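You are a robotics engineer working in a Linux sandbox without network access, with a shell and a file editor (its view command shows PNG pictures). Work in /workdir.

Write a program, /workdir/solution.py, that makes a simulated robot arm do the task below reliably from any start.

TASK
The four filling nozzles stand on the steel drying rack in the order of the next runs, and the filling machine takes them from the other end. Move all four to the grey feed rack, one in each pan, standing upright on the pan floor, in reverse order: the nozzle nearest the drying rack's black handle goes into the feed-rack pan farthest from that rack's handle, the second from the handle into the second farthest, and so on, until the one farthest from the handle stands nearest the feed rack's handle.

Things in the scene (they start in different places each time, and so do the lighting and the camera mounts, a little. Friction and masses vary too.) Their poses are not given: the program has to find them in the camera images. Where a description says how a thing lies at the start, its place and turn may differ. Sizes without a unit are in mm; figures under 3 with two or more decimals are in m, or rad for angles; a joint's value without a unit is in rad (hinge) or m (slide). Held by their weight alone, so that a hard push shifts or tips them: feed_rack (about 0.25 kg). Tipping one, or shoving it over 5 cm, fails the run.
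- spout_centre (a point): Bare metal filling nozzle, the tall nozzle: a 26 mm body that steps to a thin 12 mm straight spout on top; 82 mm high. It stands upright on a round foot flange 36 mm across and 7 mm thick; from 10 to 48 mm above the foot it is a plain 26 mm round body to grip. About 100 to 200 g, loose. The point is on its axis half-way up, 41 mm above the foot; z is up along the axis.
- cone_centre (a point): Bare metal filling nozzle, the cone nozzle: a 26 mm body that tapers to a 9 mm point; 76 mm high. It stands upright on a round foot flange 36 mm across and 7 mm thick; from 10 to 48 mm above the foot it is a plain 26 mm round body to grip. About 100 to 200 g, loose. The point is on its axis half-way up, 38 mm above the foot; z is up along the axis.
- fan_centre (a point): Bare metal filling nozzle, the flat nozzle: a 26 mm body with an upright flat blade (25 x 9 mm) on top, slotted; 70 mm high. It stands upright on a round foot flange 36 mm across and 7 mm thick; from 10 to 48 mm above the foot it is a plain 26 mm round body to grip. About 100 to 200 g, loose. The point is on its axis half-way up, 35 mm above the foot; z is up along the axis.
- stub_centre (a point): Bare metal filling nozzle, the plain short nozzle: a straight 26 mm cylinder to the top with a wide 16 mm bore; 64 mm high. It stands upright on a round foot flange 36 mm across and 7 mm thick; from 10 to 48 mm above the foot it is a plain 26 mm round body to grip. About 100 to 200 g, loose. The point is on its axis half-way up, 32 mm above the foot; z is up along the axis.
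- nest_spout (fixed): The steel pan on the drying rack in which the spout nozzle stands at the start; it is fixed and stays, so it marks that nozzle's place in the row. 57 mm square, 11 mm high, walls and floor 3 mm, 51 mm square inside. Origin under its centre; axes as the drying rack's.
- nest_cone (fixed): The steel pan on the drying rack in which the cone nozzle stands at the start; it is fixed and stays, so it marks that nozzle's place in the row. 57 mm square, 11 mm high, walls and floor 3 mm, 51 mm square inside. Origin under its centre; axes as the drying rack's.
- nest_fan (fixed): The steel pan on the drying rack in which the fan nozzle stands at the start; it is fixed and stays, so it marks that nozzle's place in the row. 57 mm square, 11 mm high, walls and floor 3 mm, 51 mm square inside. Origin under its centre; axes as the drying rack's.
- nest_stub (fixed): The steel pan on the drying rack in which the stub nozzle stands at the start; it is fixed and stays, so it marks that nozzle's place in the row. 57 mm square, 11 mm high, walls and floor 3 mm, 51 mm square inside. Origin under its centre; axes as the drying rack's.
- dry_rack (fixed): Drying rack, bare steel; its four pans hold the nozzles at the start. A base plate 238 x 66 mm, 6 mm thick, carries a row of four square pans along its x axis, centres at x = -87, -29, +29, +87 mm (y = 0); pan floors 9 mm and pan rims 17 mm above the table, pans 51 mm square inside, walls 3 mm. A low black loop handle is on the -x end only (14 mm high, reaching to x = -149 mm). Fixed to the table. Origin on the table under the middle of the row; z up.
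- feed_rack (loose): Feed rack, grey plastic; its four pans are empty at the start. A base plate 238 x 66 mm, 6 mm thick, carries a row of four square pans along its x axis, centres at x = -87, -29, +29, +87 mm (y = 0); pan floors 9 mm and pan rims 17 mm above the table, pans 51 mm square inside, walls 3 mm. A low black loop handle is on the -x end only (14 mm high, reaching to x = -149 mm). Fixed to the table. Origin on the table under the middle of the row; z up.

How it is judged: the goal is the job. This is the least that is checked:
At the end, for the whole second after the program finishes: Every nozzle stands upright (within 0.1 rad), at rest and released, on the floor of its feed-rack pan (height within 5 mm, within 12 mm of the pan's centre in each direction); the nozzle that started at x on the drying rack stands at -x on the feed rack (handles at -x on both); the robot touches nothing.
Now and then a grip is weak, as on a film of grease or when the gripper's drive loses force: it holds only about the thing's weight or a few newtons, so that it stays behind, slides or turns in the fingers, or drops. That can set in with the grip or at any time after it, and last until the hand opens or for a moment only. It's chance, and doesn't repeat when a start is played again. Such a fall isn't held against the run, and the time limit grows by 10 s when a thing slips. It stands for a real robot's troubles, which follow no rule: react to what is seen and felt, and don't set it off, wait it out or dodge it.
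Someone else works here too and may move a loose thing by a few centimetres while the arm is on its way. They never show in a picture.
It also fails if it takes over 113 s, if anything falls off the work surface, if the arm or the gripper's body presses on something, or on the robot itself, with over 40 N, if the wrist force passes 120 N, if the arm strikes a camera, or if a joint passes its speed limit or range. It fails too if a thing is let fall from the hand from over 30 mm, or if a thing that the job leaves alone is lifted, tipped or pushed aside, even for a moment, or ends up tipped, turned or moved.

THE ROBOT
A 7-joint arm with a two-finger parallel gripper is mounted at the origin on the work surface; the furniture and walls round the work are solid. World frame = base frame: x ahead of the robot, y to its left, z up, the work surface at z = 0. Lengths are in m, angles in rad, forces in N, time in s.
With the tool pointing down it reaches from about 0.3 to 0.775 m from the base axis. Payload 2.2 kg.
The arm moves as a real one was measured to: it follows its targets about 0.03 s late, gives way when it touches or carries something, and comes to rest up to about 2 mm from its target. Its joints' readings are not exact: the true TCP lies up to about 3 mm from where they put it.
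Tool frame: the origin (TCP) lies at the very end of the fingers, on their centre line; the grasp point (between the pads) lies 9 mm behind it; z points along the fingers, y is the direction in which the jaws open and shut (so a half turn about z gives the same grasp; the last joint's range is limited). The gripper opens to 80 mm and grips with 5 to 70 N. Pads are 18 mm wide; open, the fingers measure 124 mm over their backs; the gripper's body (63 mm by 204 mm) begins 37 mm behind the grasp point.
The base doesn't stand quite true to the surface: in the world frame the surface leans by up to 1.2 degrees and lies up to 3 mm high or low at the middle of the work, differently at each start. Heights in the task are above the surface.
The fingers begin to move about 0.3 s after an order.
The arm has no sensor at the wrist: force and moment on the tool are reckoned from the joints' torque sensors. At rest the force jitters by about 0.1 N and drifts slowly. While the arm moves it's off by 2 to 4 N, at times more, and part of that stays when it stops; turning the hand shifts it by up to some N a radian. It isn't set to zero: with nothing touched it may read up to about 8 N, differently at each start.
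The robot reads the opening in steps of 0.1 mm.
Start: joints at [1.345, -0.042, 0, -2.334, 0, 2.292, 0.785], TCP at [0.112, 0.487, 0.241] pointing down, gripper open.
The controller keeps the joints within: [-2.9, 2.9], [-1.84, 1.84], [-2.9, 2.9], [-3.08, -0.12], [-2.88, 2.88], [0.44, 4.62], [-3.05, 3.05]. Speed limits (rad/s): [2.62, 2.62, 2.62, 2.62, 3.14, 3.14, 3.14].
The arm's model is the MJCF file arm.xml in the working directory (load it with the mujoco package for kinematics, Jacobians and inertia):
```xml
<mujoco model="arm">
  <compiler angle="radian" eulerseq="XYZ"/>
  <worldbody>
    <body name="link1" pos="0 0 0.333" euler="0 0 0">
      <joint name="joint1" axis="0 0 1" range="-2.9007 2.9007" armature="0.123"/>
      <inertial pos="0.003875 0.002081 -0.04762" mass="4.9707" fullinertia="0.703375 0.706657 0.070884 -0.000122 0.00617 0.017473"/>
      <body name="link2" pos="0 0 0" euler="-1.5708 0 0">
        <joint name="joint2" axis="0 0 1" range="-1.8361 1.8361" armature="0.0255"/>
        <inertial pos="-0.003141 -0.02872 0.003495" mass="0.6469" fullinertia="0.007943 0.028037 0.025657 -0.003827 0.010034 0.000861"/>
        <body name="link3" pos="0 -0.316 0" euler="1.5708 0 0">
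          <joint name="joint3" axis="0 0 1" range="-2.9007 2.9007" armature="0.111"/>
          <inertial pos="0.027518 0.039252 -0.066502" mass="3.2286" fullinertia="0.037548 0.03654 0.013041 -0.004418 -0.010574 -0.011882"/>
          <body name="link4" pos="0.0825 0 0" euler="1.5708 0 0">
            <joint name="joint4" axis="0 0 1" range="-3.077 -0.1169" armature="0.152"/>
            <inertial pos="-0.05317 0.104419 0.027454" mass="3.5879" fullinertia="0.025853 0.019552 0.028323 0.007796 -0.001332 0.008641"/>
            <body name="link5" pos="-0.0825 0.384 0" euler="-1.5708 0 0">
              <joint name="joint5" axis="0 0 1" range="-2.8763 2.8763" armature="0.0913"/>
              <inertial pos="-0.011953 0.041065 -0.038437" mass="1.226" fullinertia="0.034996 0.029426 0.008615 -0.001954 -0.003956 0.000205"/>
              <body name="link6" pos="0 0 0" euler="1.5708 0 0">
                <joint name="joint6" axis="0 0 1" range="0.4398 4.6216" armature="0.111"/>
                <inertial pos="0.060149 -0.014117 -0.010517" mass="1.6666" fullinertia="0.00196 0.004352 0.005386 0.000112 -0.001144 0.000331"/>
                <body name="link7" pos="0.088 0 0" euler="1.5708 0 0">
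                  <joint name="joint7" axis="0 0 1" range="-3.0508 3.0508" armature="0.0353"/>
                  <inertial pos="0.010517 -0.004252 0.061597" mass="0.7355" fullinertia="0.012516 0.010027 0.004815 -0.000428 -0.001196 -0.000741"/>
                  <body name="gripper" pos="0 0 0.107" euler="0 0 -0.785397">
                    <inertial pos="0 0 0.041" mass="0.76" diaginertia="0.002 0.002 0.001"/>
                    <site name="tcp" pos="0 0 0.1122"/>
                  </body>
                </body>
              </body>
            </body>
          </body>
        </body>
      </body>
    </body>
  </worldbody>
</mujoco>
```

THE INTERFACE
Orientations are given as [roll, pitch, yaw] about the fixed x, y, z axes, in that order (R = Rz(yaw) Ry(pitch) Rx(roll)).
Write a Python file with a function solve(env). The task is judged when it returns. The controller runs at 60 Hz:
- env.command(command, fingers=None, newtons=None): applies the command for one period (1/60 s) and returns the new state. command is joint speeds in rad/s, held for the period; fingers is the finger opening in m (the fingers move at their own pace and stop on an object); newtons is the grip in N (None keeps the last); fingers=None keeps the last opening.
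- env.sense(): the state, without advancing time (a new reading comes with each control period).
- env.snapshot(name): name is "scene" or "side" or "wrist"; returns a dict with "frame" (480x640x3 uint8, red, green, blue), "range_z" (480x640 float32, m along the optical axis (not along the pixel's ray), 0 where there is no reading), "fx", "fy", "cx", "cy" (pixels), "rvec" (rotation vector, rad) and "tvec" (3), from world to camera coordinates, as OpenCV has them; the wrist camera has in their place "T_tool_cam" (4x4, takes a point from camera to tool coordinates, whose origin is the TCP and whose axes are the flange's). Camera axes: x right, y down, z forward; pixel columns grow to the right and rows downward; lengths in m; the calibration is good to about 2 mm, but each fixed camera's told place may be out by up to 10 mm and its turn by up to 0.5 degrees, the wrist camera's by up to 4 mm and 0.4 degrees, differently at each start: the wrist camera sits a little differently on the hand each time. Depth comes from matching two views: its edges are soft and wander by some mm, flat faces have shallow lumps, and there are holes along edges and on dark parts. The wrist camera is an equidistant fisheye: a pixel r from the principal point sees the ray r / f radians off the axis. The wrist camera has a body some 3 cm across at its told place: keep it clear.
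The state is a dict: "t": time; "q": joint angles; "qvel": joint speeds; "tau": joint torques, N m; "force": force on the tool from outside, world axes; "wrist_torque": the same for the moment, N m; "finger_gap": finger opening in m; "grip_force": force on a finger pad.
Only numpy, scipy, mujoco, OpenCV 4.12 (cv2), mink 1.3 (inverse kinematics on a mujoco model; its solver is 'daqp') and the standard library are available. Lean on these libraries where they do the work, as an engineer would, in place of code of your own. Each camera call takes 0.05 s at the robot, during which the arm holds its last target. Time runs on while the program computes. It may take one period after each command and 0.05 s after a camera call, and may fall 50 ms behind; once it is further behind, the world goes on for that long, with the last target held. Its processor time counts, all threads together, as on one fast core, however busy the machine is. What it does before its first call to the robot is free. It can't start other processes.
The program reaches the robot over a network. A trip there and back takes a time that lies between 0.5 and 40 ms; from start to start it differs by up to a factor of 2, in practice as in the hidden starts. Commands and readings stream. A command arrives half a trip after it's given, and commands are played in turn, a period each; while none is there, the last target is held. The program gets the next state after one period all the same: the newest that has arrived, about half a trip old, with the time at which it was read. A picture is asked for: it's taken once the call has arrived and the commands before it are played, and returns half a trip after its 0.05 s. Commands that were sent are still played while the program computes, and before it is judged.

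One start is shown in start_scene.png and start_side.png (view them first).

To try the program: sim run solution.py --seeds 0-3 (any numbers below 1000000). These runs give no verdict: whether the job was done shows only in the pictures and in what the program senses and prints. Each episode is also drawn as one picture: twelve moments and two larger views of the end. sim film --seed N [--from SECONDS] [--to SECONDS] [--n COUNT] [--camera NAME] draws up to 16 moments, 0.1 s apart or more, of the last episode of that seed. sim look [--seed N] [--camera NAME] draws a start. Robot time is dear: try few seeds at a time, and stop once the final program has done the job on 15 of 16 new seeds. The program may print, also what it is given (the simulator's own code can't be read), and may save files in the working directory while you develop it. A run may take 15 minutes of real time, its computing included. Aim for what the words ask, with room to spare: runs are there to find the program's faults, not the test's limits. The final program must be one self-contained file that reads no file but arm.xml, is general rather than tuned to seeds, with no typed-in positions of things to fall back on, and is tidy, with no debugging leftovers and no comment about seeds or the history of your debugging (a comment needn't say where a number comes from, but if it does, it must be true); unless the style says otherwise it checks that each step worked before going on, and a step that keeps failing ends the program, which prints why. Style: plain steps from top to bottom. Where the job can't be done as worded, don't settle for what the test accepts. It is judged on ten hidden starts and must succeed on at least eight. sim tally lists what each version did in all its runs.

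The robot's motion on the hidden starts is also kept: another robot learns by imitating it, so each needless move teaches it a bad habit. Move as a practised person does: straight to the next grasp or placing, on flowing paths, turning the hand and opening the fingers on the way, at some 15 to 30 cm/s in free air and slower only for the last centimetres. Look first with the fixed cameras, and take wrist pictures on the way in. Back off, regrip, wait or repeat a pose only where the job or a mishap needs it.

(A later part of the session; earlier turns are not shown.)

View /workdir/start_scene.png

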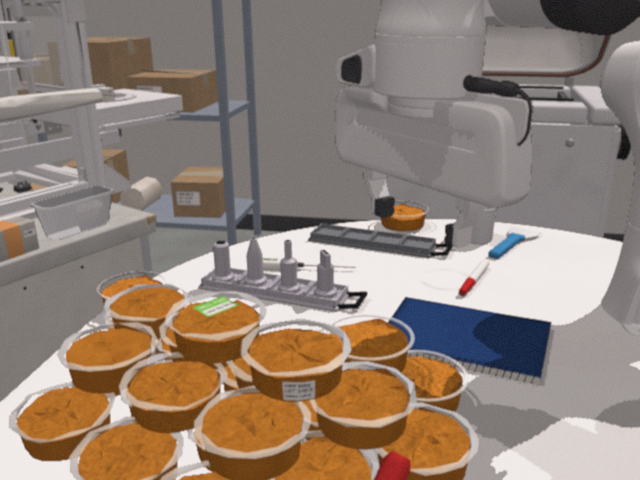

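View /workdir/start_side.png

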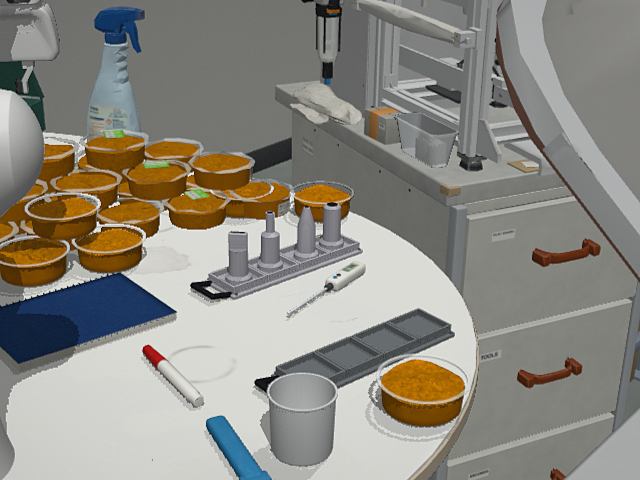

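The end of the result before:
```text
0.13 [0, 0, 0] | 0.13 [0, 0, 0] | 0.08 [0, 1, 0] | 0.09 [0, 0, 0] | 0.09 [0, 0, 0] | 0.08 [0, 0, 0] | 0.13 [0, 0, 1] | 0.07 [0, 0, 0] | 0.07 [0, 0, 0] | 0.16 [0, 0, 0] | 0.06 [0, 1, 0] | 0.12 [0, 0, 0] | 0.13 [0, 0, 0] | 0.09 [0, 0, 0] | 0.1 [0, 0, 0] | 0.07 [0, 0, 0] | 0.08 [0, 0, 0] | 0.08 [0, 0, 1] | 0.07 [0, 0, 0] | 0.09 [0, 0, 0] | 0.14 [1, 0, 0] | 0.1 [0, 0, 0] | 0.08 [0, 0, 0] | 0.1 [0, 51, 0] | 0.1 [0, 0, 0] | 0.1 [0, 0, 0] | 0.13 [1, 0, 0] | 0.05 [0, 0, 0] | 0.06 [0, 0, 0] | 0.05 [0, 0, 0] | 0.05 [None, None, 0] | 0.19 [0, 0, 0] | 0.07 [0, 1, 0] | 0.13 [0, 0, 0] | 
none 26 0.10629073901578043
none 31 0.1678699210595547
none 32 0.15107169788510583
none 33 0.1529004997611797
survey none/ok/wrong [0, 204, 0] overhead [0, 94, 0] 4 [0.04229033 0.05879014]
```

```bash
cd /workdir; awk 'length>100{print FNR}' solution.py; python -m pyflakes solution.py 2>&1 | head -3; sim run solution.py --seeds 106,300-307 | sed 's/peaks (.*limit)//' | grep -v printed:
```

```text
seed 106: ran (28.3 s, 0.4 s of it while the program computed)
  : {'wrist_N': 13.57, 'joint_speed': 0.36}
    the grip went weak at lift-off
    the stub nozzle is not in its pan yet; trying again
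    done: all four nozzles stand in the feed rack, in reverse order
seed 300: ran (26.97 s, 0.53 s of it while the program computed)
  : {'wrist_N': 13.37, 'joint_speed': 0.33}; upsets: ['feed_rack was moved 15 mm at 1.9 s']
    done: all four nozzles stand in the feed rack, in reverse order
seed 301: ran (25.77 s, 0.53 s of it while the program computed)
  : {'wrist_N': 11.02, 'joint_speed': 0.35}; upsets: ['feed_rack was moved 23 mm at 1.5 s']
    done: all four nozzles stand in the feed rack, in reverse order
seed 302: ran (28.64 s, 0.27 s of it while the program computed)
  : {'wrist_N': 11.58, 'joint_speed': 0.32}; upsets: ['feed_rack was moved 35 mm at 1.5 s']
    the grip went weak at lift-off
    the stub nozzle is not in its pan yet; trying again
    done: all four nozzles stand in the feed rack, in reverse order
seed 303: ran (30.12 s, 0.15 s of it while the program computed)
  : {'wrist_N': 12.8, 'joint_speed': 0.33}
    the grip went weak at lift-off
    the spout nozzle is not in its pan yet; trying again
    done: all four nozzles stand in the feed rack, in reverse order
seed 304: ran (27.98 s, 0.21 s of it while the program computed)
  : {'wrist_N': 14.92, 'joint_speed': 0.38}
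    the grip went weak at lift-off
    the fan nozzle is not in its pan yet; trying again
    done: all four nozzles stand in the feed rack, in reverse order
seed 305: ran (32.24 s, 0.42 s of it while the program computed)
  : {'wrist_N': 12.77, 'joint_speed': 0.34}; upsets: ['feed_rack was moved 32 mm at 1.5 s']
    the grip went weak at lift-off
    the fan nozzle is not in its pan yet; trying again
    the grip went weak at lift-off
    the cone nozzle is not in its pan yet; trying again
    done: all four nozzles stand in the feed rack, in reverse order
seed 306: ran (26.1 s, 0.38 s of it while the program computed)
  : {'wrist_N': 10.63, 'joint_speed': 0.34}; upsets: ['feed_rack was moved 31 mm at 1.3 s']
    done: all four nozzles stand in the feed rack, in reverse order
seed 307: ran (26.82 s, 0.42 s of it while the program computed)
  : {'wrist_N': 12.31, 'joint_speed': 0.34}
    done: all four nozzles stand in the feed rack, in reverse order
seed 106 drawn, picture: /workdir/pics/film_105_106.png
seed 300 drawn, picture: /workdir/pics/film_105_300.png
seed 301 drawn, picture: /workdir/pics/film_105_301.png
seed 302 drawn, picture: /workdir/pics/film_105_302.png
seed 303 drawn, picture: /workdir/pics/film_105_303.png
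seed 304 drawn, picture: /workdir/pics/film_105_304.png
seed 305 drawn, picture: /workdir/pics/film_105_305.png
seed 306 drawn, picture: /workdir/pics/film_105_306.png
seed 307 drawn, picture: /workdir/pics/film_105_307.png
9 run
```

```bash
cd /workdir; sim run solution.py --seeds 308-315 | sed 's/peaks (.*limit)//' | grep -v -e printed: -e drawn; for s in $(seq 300 315); do sim film --seed $s --from 0 --to 0.1 --n 1 --camera side >/dev/null; done; python - <<'E'
import cv2,glob,os,numpy as np
T=[]
for s in range(300,316):
    e=cv2.imread(max(glob.glob(f'pics/film_*_{s}.png'),key=os.path.getmtime))[675:,600:]
    b=cv2.imread(max(glob.glob(f'pics/part_*_{s}.png'),key=os.path.getmtime))
    if s==300: print(b.shape)
    b=b[:225,:300] if b.shape[1]>=1200 else b
    b=cv2.resize(b,(600,450),interpolation=cv2.INTER_CUBIC)
    t=np.hstack([b[150:390,150:470],e[150:390,150:470]]).copy(); cv2.putText(t,str(s),(5,230),0,.7,(0,0,255),2); T.append(t)
T+=[T[0]*0]*2
cv2.imwrite('a.png',np.vstack([np.hstack(T[i:i+3]) for i in range(0,18,3)]))
E
```

View /workdir/a.png

```text
seed 308: ran (25.89 s, 0.53 s of it while the program computed)
  : {'wrist_N': 10.54, 'joint_speed': 0.36}; upsets: ['feed_rack was moved 21 mm at 1.9 s']
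    done: all four nozzles stand in the feed rack, in reverse order
seed 309: ran (26.0 s, 0.62 s of it while the program computed)
  : {'wrist_N': 11.49, 'joint_speed': 0.33}
    done: all four nozzles stand in the feed rack, in reverse order
seed 310: ran (25.4 s, 0.5 s of it while the program computed)
  : {'wrist_N': 11.57, 'joint_speed': 0.33}
    done: all four nozzles stand in the feed rack, in reverse order
seed 311: ran (26.01 s, 0.29 s of it while the program computed)
  : {'wrist_N': 12.69, 'joint_speed': 0.34}
    done: all four nozzles stand in the feed rack, in reverse order
seed 312: ran (30.44 s, 0.67 s of it while the program computed)
  : {'wrist_N': 13.42, 'joint_speed': 0.37}; upsets: ['feed_rack was moved 31 mm at 5.8 s']
    the grip went weak at lift-off
    the cone nozzle is not in its pan yet; trying again
    done: all four nozzles stand in the feed rack, in reverse order
seed 313: ran (26.94 s, 0.29 s of it while the program computed)
  : {'wrist_N': 12.44, 'joint_speed': 0.33}; upsets: ['feed_rack was moved 16 mm at 1.8 s']
    done: all four nozzles stand in the feed rack, in reverse order
seed 314: ran (29.32 s, 0.33 s of it while the program computed)
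  : {'wrist_N': 12.04, 'joint_speed': 0.35}; upsets: ['feed_rack was moved 18 mm at 1.8 s']
    done: all four nozzles stand in the feed rack, in reverse order
seed 315: ran (27.65 s, 0.47 s of it while the program computed)
  : {'wrist_N': 13.61, 'joint_speed': 0.3}
    done: all four nozzles stand in the feed rack, in reverse order
8 run
(450, 1200, 3)
```

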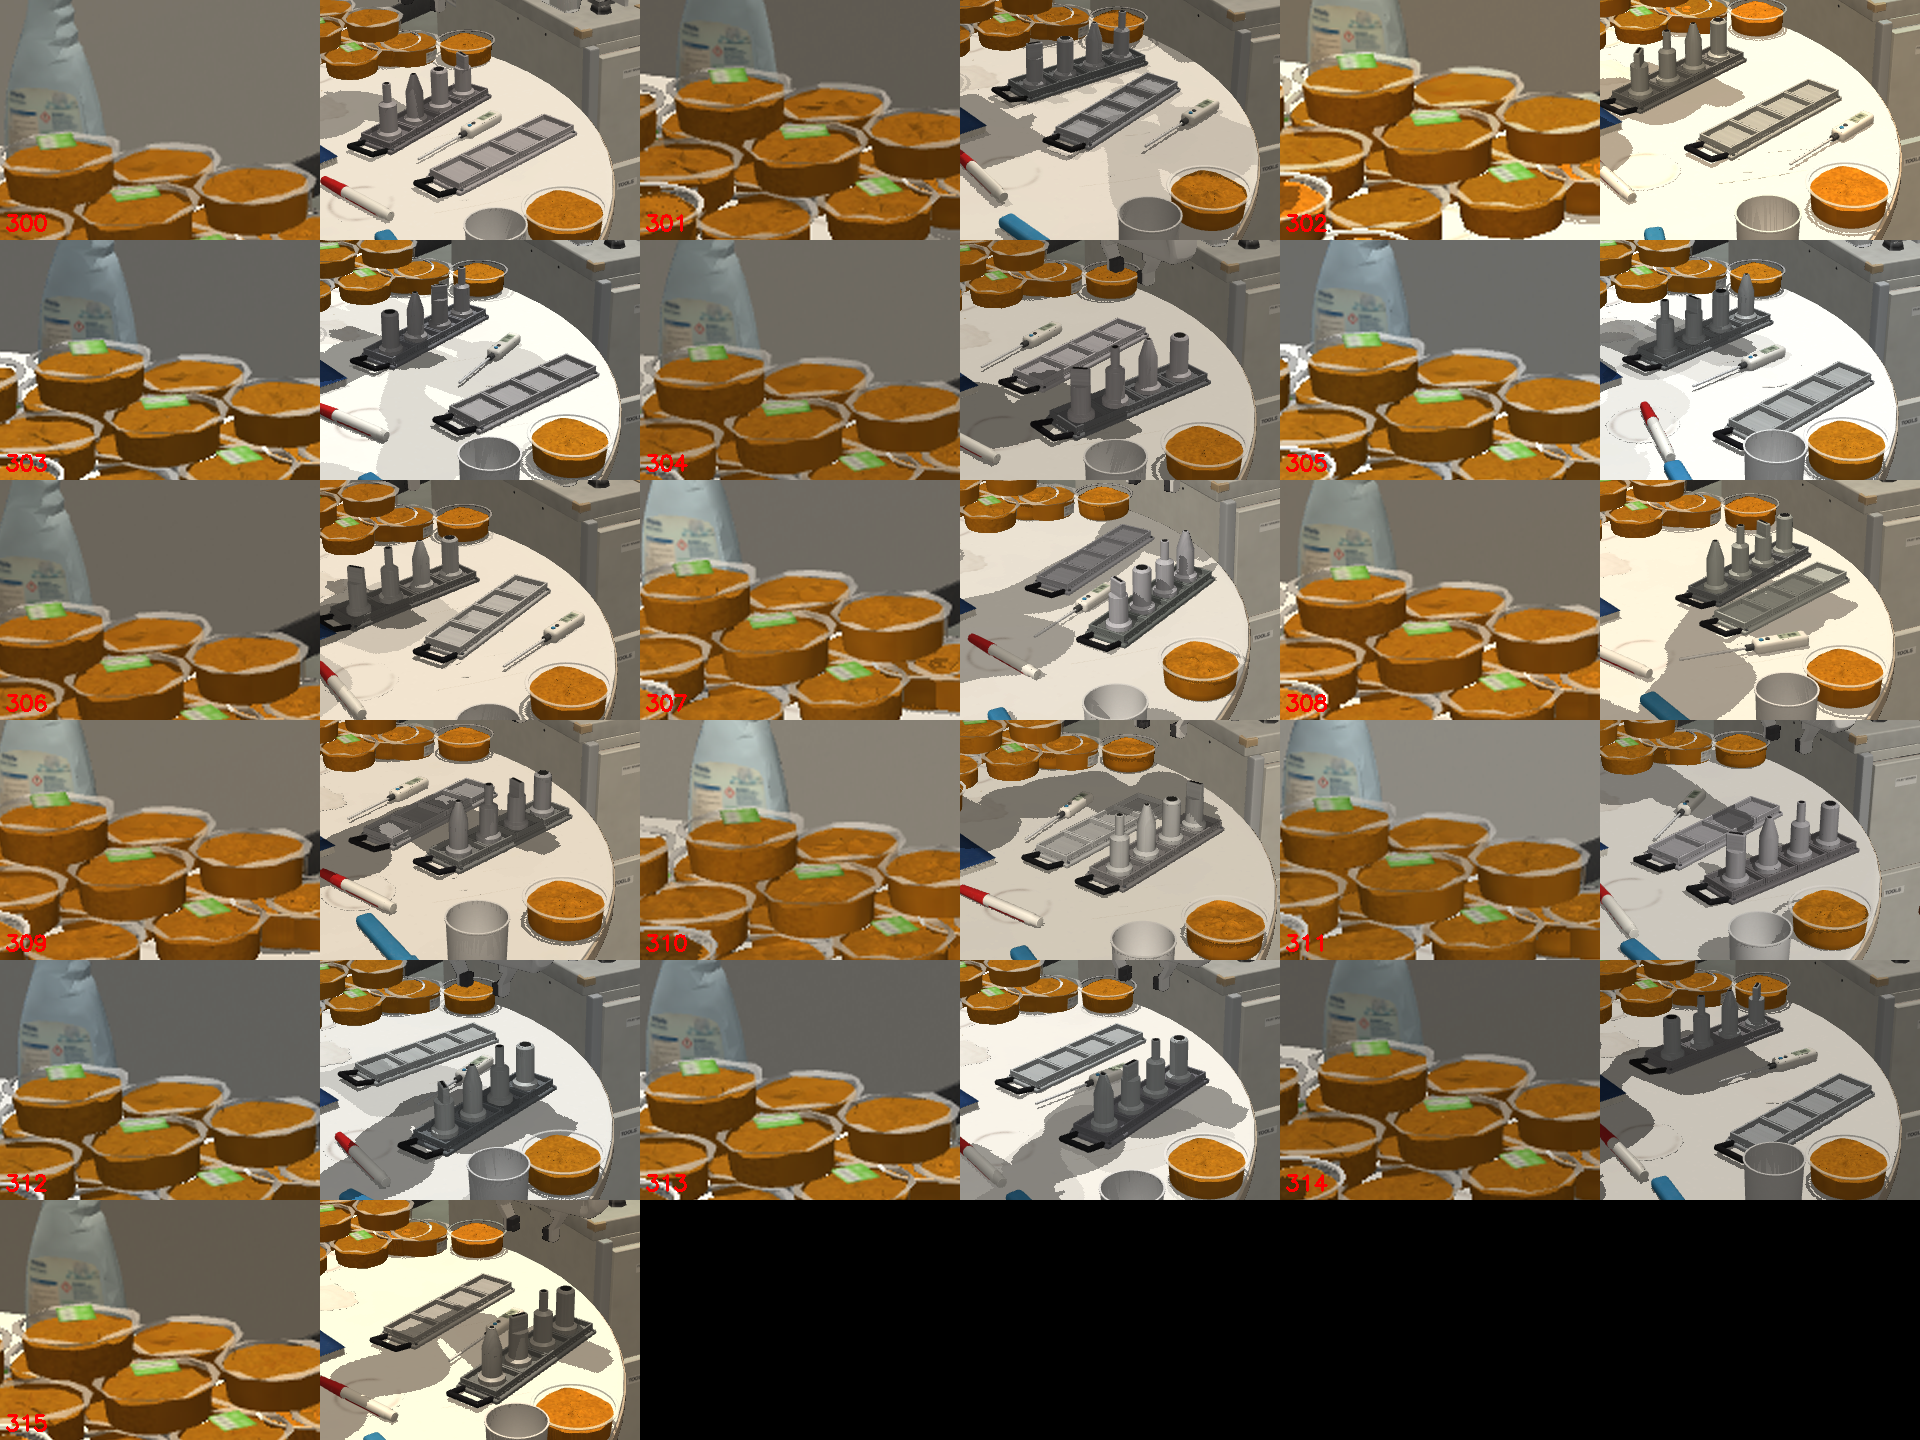

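```bash
cd /workdir; python - <<'E'
import cv2,glob,os,numpy as np
T=[]
for s in range(300,316):
    e=cv2.imread(max(glob.glob(f'pics/film_*_{s}.png'),key=os.path.getmtime))[675:,600:]
    b=cv2.imread(max(glob.glob(f'pics/part_*_{s}.png'),key=os.path.getmtime))[:,:600]
    t=np.hstack([b[150:390,150:470],e[150:390,150:470]]).copy(); cv2.putText(t,str(s),(5,230),0,.7,(0,0,255),2); T.append(t)
T+=[T[0]*0]*2
cv2.imwrite('a.png',np.vstack([np.hstack(T[i:i+3]) for i in range(0,18,3)]))
E
sim tally | tail -30; sed -n '/^# -* cameras/,/^# -* the arm/p' solution.py | head -330; grep -n -i -E 'seed|debug|pickle' solution.py
```

View /workdir/a.png

```text
versions 1-2: 10 runs
version 3, grab.py: 37 runs, on seeds 8,10-20,106,200-223; peak wrist force 0 N, highest fall 0 mm, largest shift of a thing to be left alone 0 mm
version 4, g2.py: 3 runs, on seeds 21-23; peak wrist force 15 N, highest fall 0 mm, largest shift of a thing to be left alone 0 mm
version 5, dev.py: 4 runs, on seeds 0-3; peak wrist force 19 N, highest fall 1 mm, largest shift of a thing to be left alone 0 mm
version 6, dev.py: 12 runs, on seeds 24-35; peak wrist force 29 N, highest fall 0 mm, largest shift of a thing to be left alone 0 mm
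version 7, dev.py: 4 runs, on seeds 28-29,33,35; peak wrist force 17 N, highest fall 0 mm, largest shift of a thing to be left alone 0 mm
version 8, dev.py: 1 runs, on seeds 29; peak wrist force 12 N, highest fall 0 mm, largest shift of a thing to be left alone 0 mm
version 9, dev.py: 6 runs, on seeds 40-45; peak wrist force 14 N, highest fall 7 mm, largest shift of a thing to be left alone 29 mm
version 10, dev.py: 4 runs, on seeds 40-41,43-44; peak wrist force 12 N, highest fall 6 mm, largest shift of a thing to be left alone 0 mm
version 11, dev.py: 4 runs, on seeds 46-49; peak wrist force 15 N, highest fall 4 mm, largest shift of a thing to be left alone 0 mm
version 12, dev.py: 3 runs, on seeds 50-52; peak wrist force 82 N, highest fall 134 mm, largest shift of a thing to be left alone 0 mm
version 13, solution.py: 8 runs, on seeds 100-107; peak wrist force 54 N, highest fall 0 mm, largest shift of a thing to be left alone 0 mm
version 14, solution.py as it stands: 17 runs, on seeds 106,300-315; peak wrist force 15 N, highest fall 0 mm, largest shift of a thing to be left alone 0 mm
# ---------------------------------------------------------------- cameras

def pixel_rays(shot, fisheye):
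    """For each pixel, the camera-frame point at unit depth."""
    v, u = np.mgrid[:480, :640].astype(np.float32)
    x, y = (u - shot["cx"]) / shot["fx"], (v - shot["cy"]) / shot["fy"]
    if fisheye:
        angle = np.hypot(x, y) + 1e-9
        x, y = x * np.tan(angle) / angle, y * np.tan(angle) / angle
    return np.dstack([x, y, np.ones_like(x)])


def fit_table(points, final_tolerance):
    """The table frame, in the frame of the points."""
    points = thinned(points[np.abs(points[:, 2]) < 0.03], 5000)
    if len(points) < 500:
        raise Failure("the work surface is not in view")
    design = np.c_[points[:, :2], np.ones(len(points))]
    error = points[:, 2] - np.percentile(points[:, 2], 35)
    for tolerance in np.geomspace(0.01, final_tolerance, 7):
        flat = np.abs(error) < tolerance
        plane = np.linalg.lstsq(design[flat], points[flat, 2], rcond=None)[0]
        error = points[:, 2] - design @ plane
    return frame(plane[2] * UP, turn_onto(UP, unit(np.r_[-plane[:2], 1])))


def spot_racks(shot):
    """Rough poses of the most rack-like things in a fixed camera's picture, likeliest first.

    A rack is a raised grey strip, full of edges, on the smooth bright table,
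    with a black loop at one end."""
    to_world = np.linalg.inv(frame(shot["tvec"], cv2.Rodrigues(shot["rvec"])[0]))
    rays, depth = pixel_rays(shot, False), shot["range_z"]
    points = rays * np.where(depth > 0, depth, np.nan)[..., None]
    sparse = apply(to_world, points[::4, ::4].reshape(-1, 3))
    table = fit_table(sparse[np.hypot(sparse[:, 0], sparse[:, 1]) < 0.8], 0.004)
    to_table = np.linalg.inv(table) @ to_world
    to_camera = np.linalg.inv(to_table)
    height = points @ to_table[2, :3] + to_table[2, 3]

    red, green, blue = cv2.split(shot["frame"].astype(np.float32))
    high, low = cv2.max(cv2.max(red, green), blue), cv2.min(cv2.min(red, green), blue)
    darkest = np.percentile(high[::2, ::2], 0.1)
    white = np.percentile(high[np.abs(height) < 0.004], 70)
    shade = (high - darkest) / (white - darkest)
    plain = (high - low < 0.25 * high + 8) & ~(height < -0.02)
    black = plain * np.clip((0.42 - shade) / 0.3, 0, 1)
    grey = np.clip((0.9 - shade) / 0.15, 0, 1)
    slope = cv2.magnitude(cv2.Sobel(shade, -1, 1, 0), cv2.Sobel(shade, -1, 0, 1))
    edgy = np.clip(cv2.blur(slope, (7, 7)) / 0.3, 0, 1)
    proud = np.clip(np.nan_to_num(height, nan=0.005) / 0.01, 0, 1)
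    rack_like = plain * (grey + edgy + proud) / 3

    def seen(image, racks, rack_points):
        p = apply(to_camera, from_rack(racks, rack_points))
        u = np.rint(p[..., 0] / p[..., 2] * shot["fx"] + shot["cx"]).astype(int)
        v = np.rint(p[..., 1] / p[..., 2] * shot["fy"] + shot["cy"]).astype(int)
        return image[v.clip(0, 479), u.clip(0, 639)]

    along = np.linspace(-0.11, 0.11, 6)
    body = lattice(along, [-0.024, 0, 0.024], [0.012])
    border = np.r_[lattice(along, [-0.052, 0.052], [0.008]),
                   lattice([-0.165, 0.135], [-0.015, 0.015], [0.008])]
    handle = np.r_[lattice([-0.146], [-0.018, -0.006, 0.006, 0.018], [0.011]),
                   lattice([-0.137, -0.127], [-0.02, 0.02], [0.011])]

    def score(racks):
        return (2 * seen(rack_like, racks, body).mean(-1) - seen(rack_like, racks, border).mean(-1)
                + seen(black, racks, handle).mean(-1))

    # Try every direction from every small black patch at the table's height.
    patches = (black > 0.3) & ~(np.abs(height) > 0.03) & (edgy > 0.9)
    sight = rays[patches] @ to_table[:3, :3].T
    spots = (to_table[:3, 3] + sight * (0.012 - to_table[2, 3]) / sight[:, 2:])[:, :2]
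    within_reach = np.abs(np.hypot(*spots.T) - 0.5) < 0.3
    spots = np.unique(np.rint(spots[within_reach] / 0.01), axis=0) * 0.01
    if not len(spots):
        return []
    yaws = np.tile(np.radians(np.arange(0, 360, 6)), len(spots))
    centres = np.repeat(spots, 60, axis=0) + 0.146 * np.c_[np.cos(yaws), np.sin(yaws)]
    guesses = np.c_[centres, yaws]
    scores = score(guesses)
    nudges = lattice(*[np.linspace(-1, 1, 7)] * 3) * [0.008, 0.008, 0.06]
    found = []
    for _ in range(3):
        close = guesses[scores.argmax()] + nudges
        close_scores = score(close)
        found.append((-close_scores.max(), close[close_scores > close_scores.max() - 0.04].mean(0)))
        scores[np.linalg.norm(centres - found[-1][1][:2], axis=1) < 0.075] = -np.inf
    return cheapest(found, 3)


def densest(values):
    """The value round which most of the values gather."""
    if len(values) < 20:
        raise Failure("the wrist camera does not see the fingertips")
    probes = values[::5]
    centre = probes[(np.abs(probes[:, None] - values) < 0.001).sum(1).argmax()]
    for _ in range(5):
        centre = values[np.abs(values - centre) < 0.001].mean()
    return centre


class WristCamera:
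    """Depth pictures as point clouds; the mount is corrected from where the pads are seen."""

    def __init__(self, arm):
        self.arm = arm
        shot = arm.env.snapshot("wrist")
        rays, depth, told = pixel_rays(shot, True), shot["range_z"], shot["T_tool_cam"]
        near = (depth > 0) & (depth < 0.16)
        x, y, z = apply(told, rays[near] * depth[near, None]).T
        half_gap = arm.gap / 2
        tips = (np.abs(x) < 0.016) & (np.abs(z + 0.012) < 0.016) & (np.abs(y) < half_gap + 0.018)
        x, y, z = x[tips], y[tips], z[tips]
        if len(y) < 500:
            raise Failure("the wrist camera does not see the fingertips")
        middle = np.percentile(y[y < 0], 97) + half_gap
        top = densest(z[(np.abs(x) < 0.004) & (np.abs(y - middle) < half_gap + 0.007)])
        pads = np.abs(z - top - 0.0075) < 0.0045
        front = densest(x[pads & (np.abs(y - middle) > half_gap + 0.002)])
        inside = densest(y[pads & (y < 0) & (x < front - 0.002)])
        shift = [PAD_FRONT - front, -half_gap - inside, PAD_TOP - top]
        self.mount = frame(told[:3, 3] + shift, told[:3, :3])
        self.rays = rays[::2, ::2].copy()

    def look(self):
        """Points (n, 3) of everything in view but the hand itself."""
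        depth = self.arm.env.snapshot("wrist")["range_z"][::2, ::2]
        self.arm.state = self.arm.env.sense()
        valid = depth > 0
        points = apply(self.mount, self.rays[valid] * depth[valid, None])
        x, y, z = np.abs(points[:, 0]), np.abs(points[:, 1]), points[:, 2]
        half_gap = self.arm.gap / 2
        fingers = (x < 0.015) & (y > half_gap - 0.002) & (y < half_gap + 0.03) & (z < 0.003)
        palm = (x < 0.035) & (y < 0.105) & (z < -PALM + 0.004)
        return apply(self.arm.pose(), points[~fingers & ~palm])


# ---------------------------------------------------------------- racks in a point cloud

CELL = 0.001
RACK_CORNER = np.array([-0.17, -0.055])
RACK_MAP = rack_height(RACK_CORNER + CELL * np.indices((315, 110)).transpose(1, 2, 0))
BLURRED_RACK_MAPS = [ndimage.gaussian_filter(RACK_MAP, sigma) for sigma in (3.5, 1.2)]
PADDED_RACK_MAP = ndimage.maximum_filter(RACK_MAP, 5)


def level_of(height):
    """0 for the table, 1 for pan floors, 2 for rims and the handle."""
    return np.digitize(height, [0.004, 0.0125])


SEARCH_CELL = 0.0025
LEVEL_VOTES = [       # for each level, what a point at that level says for a place on the rack
    cv2.resize(np.float32(weight * ((level_of(RACK_MAP) == level) - chance)), None,
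               fx=CELL / SEARCH_CELL, fy=CELL / SEARCH_CELL, interpolation=cv2.INTER_AREA)
    for level, (weight, chance) in enumerate([(1, 1.0), (1, 0.35), (2, 0.2)])]


def search_rack(points, guess):
    """The pose near the guess at which table, floors and rims lie most as they should."""
    margin = 24
    shape = np.add(LEVEL_VOTES[0].shape, 2 * margin)
    levels = level_of(points[:, 2])
    best_votes, best = -np.inf, guess
    for turn in np.linspace(-0.3, 0.3, 11):
        rack = guess + [0, 0, turn]
        cells = ((to_rack(rack, points) - RACK_CORNER) / SEARCH_CELL + margin).astype(int)
        inside = ((cells >= 0) & (cells < shape)).all(1)
        images = np.zeros((3, *shape), np.float32)
        images[levels[inside], cells[inside, 0], cells[inside, 1]] = 1
        votes = sum(cv2.matchTemplate(image, template, cv2.TM_CCORR)
                    for image, template in zip(images, LEVEL_VOTES))
        if votes.max() > best_votes:
            shift = np.subtract(np.unravel_index(votes.argmax(), votes.shape), margin)
            best_votes, best = votes.max(), slid(rack, *shift * SEARCH_CELL)
    return best


def refine_rack(low, guess):
    """The best pose close to the guess, and whether the points bear it out."""
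    def error(rack, points, surface):
        cells = (to_rack(rack, points) - RACK_CORNER) / CELL
        return 1000 * (ndimage.map_coordinates(surface, cells.T, order=1) - points[:, 2])

    rack = guess
    for surface, softness in zip(BLURRED_RACK_MAPS, (5, 2)):
        points = thinned(low[(np.abs(to_rack(rack, low)) < [0.128, 0.04]).all(1)], 2500)
        if len(points) < 400:
            return rack, False
        fit = least_squares(error, rack, args=(points, surface), loss="cauchy", f_scale=softness,
                            x_scale=[0.01, 0.01, 0.1], ftol=1e-3, max_nfev=15)
        rack = fit.x
    xy = to_rack(rack, points)
    on_rim, inner = rack_height(xy) == RIM, np.abs(xy[:, 1]) < 0.022
    rims_seen = all(rims.sum() > 15 and (points[rims, 2] > 0.0115).mean() > 0.6
                    for rims in (on_rim & inner, on_rim & ~inner))
    return rack, rims_seen and (np.abs(fit.fun) < 3).mean() > 0.72


def measure_rack(cloud, guess, search=True, slack=0.048):
    """A rack's pose, even if it lies some centimetres off the guess (lengthwise, up to `slack`);
    None if it is not seen."""
    near = cloud[(np.abs(cloud[:, :2] - guess[:2]) < 0.2).all(1)]
    cells, height = ((near[:, :2] - guess[:2] + 0.2) / 0.004).astype(int), near[:, 2]
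    standing = np.zeros((101, 101))
    np.add.at(standing, tuple(cells[(height > 0.022) & (height < 0.08)].T), 1)
    by_a_nozzle = ndimage.maximum_filter(standing, 5) > 3     # a foot would pass for a rim
    low = near[(np.abs(height - 0.008) < 0.012) & ~by_a_nozzle[tuple(cells.T)]]
    rack, good = refine_rack(low, guess)
    if search and not good:
        rack, good = refine_rack(low, search_rack(thinned(low, 15000), guess))
    if not good:
        return None

    # The pans all look alike: a rack that was moved lengthwise may fit one pan off.
    row = low[np.abs(to_rack(rack, low)[:, 1]) < 0.033]
    bare, solid = row[:, 2] < 0.003, row[:, 2] > 0.006

    def doubt(option):
        x, y = to_rack(option, row).T
        within = (np.abs(x) < 0.112) & (np.abs(y) < 0.028)
        past_the_end = (x > 0.125) & (x < 0.16)
        by_the_handle = (x > -0.14) & (x < -0.125) & (np.abs(np.abs(y) - 0.0205) > 0.006)
        misfits = (bare & within) | (solid & (past_the_end | by_the_handle))
        return misfits.sum() + 1500 * abs(to_rack(guess, option)[0])

    options = [slid(rack, shift, 0) for shift in (-0.058, 0, 0.058)]
    return min((option for option in options if abs(to_rack(guess, option)[0]) < slack),
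               key=doubt, default=None)


def handle_first(cloud, rack):
    """The rack's pose, turned end for end if the handle is plainly at the other end."""
    low = cloud[np.abs(cloud[:, 2] - 0.008) < 0.012]

    def handle_seen(option):
        xy = to_rack(option, low)
        heights = low[(xy[:, 0] < -0.124) & (rack_height(xy) > 0), 2]
        return np.sign(heights - 0.005).sum()

    turned = rack + [0, 0, np.pi]
    return turned if handle_seen(turned) > handle_seen(rack) + 25 else rack


def confirm_racks(cloud, guesses):
    """The drying and feed racks' poses in a wrist picture, or None if either is missing.

    The drying rack is the one with nozzles in it. A rack that no guess leads to is sought
    alongside the other."""
    tall = cloud[(cloud[:, 2] > 0.035) & (cloud[:, 2] < 0.1), :2]
    found, guesses = {}, list(guesses)
    while guesses and len(found) < 2:
        rack = measure_rack(cloud, guesses.pop(0), slack=0.12)
        if rack is None or any(abs(to_rack(other, rack)[1]) < 0.05 for other in found.values()):
            continue
        filled = sum((np.linalg.norm(tall - pan[:2], axis=1) < 0.025).sum() > 40
                     for pan in pan_centres(rack))
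        role = "dry" if filled >= 2 else "feed"
        if role not in found:
            found[role] = handle_first(cloud, rack)
            guesses += [slid(rack, 0, across) for across in (0.11, -0.11, 0.2, -0.2)]
    return (found["dry"], found["feed"]) if len(found) == 2 else None


def clear_spots(cloud):
    """The middles of the widest patches of bare table, each with its distance from anything."""
    cell = 0.005
    cells = np.rint(cloud[:, :2] / cell).astype(int).clip(-160, 159) + 160
    bare = np.zeros((320, 320), bool)
    bare[tuple(cells[np.abs(cloud[:, 2]) < 0.002].T)] = True
    bare = ndimage.binary_closing(bare)
    bare[tuple(cells[(cloud[:, 2] > 0.004) & (cloud[:, 2] < 0.04)].T)] = False
    clearance = cell * ndimage.distance_transform_edt(bare)
    peaks = np.argwhere((clearance == ndimage.maximum_filter(clearance, 7)) & (clearance > 0.035))
    return cheapest([(-clearance[i, j], (cell * np.r_[i - 160, j - 160, 0], clearance[i, j]))
                     for i, j in peaks], 10)


def loose_things(cloud, racks):
    """The points that are neither table nor rack."""
    points = cloud[cloud[:, 2] > 0.004]
    for rack in racks:
        cells = (to_rack(rack, points) - RACK_CORNER) / CELL
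        surface = ndimage.map_coordinates(PADDED_RACK_MAP, cells.T, order=0)
        points = points[points[:, 2] > surface + 0.003]
    return points


# ---------------------------------------------------------------- nozzles in a point cloud

SHAPE_CELL, SHAPE_MARGIN = 0.0005, 0.02


def distance_map(kind):
    """Distance from a nozzle's surface, over height and radius; negative inside."""
    outline = np.array(OUTLINES_MM[kind]) / 1000 + [0, SHAPE_MARGIN]
    solid = np.zeros((250, 90), np.uint8)
    cv2.fillPoly(solid, [np.rint(outline / SHAPE_CELL - 0.25).astype(np.int32)], 1)
    outside = ndimage.distance_transform_edt(1 - solid)
    distance = np.where(solid, 0.5 - ndimage.distance_transform_edt(solid), outside - 0.5)
    if kind == "fan":     # the blade may be turned any way: all that it sweeps counts as surface
        blade = round((0.047 + SHAPE_MARGIN) / SHAPE_CELL)
        distance[blade:] = distance[blade:].clip(0)
    return distance * SHAPE_CELL


DISTANCE_MAPS = {kind: distance_map(kind) for kind in OUTLINES_MM}


@dataclass
class Nozzle:
    kind: str
    foot: np.ndarray
    axis: np.ndarray

    @property
    def lean(self):
        return np.arccos(np.clip(self.axis[2], -1, 1))

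    @property
    def middle(self):
        return self.foot + 0.035 * self.axis

    def surface(self):
        """Points all over the nozzle."""
        radii, heights = np.array(OUTLINES_MM[self.kind][1:-1]).T / 1000
        along, turn = lattice(np.linspace(0.001, heights[-1], 12), np.arange(12) * np.pi / 6).T
        radius = np.interp(along, heights, radii)
```

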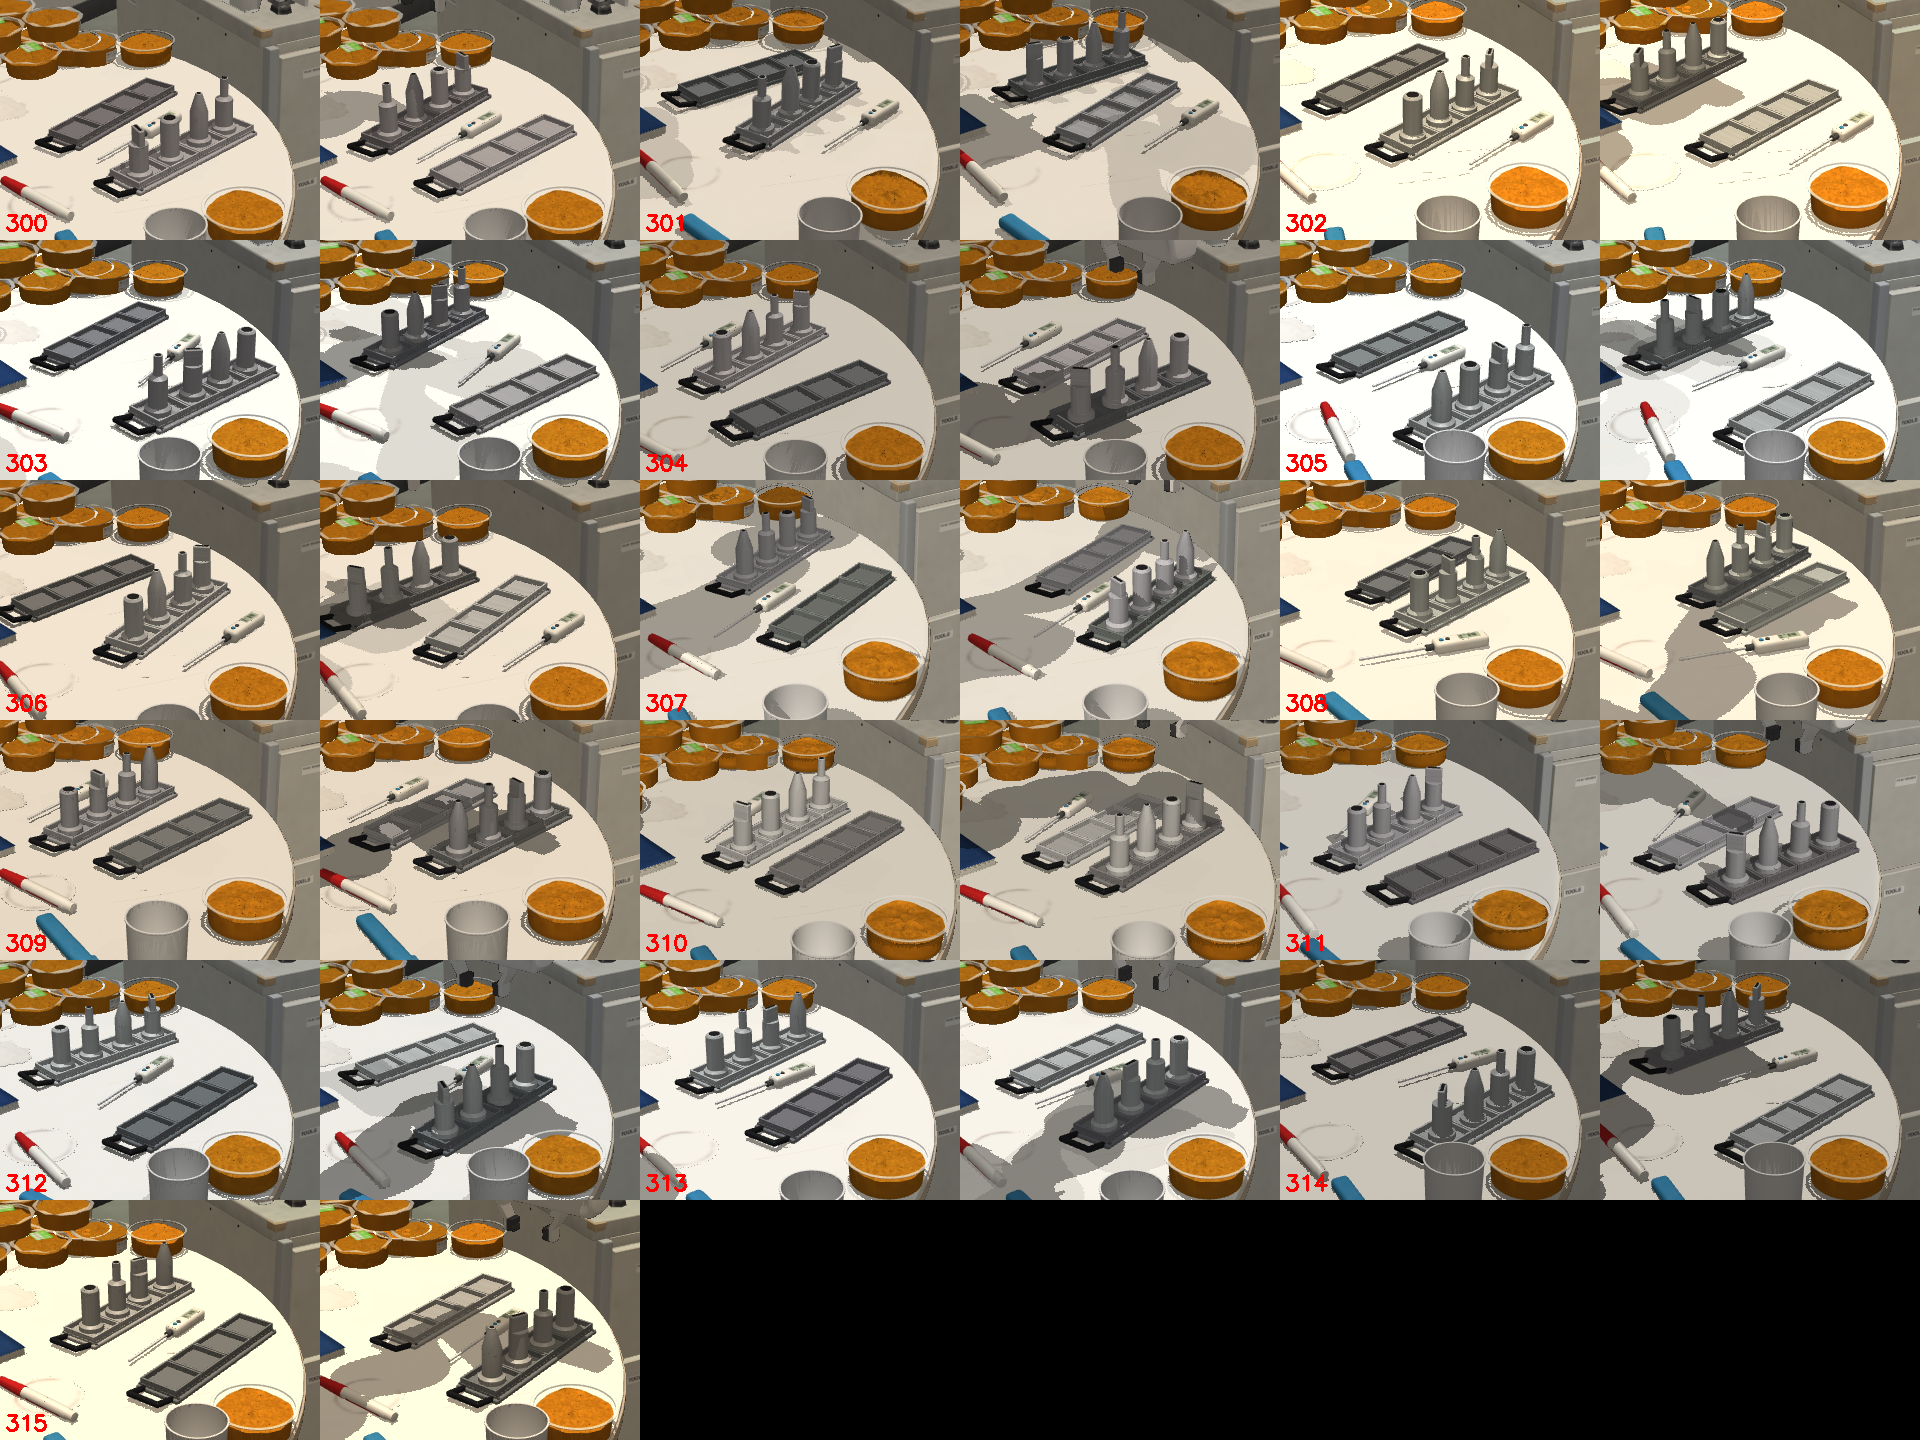

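```bash
cd /workdir; find . -maxdepth 1 -type f ! -name solution.py ! -name arm.xml ! -name 'start_*.png' -delete; rm -rf data __pycache__; ls; sim tally | tail -1
```

```text
arm.xml
pics
solution.py
start_scene.png
start_side.png
version 14, solution.py as it stands: 17 runs, on seeds 106,300-315; peak wrist force 15 N, highest fall 0 mm, largest shift of a thing to be left alone 0 mm
```

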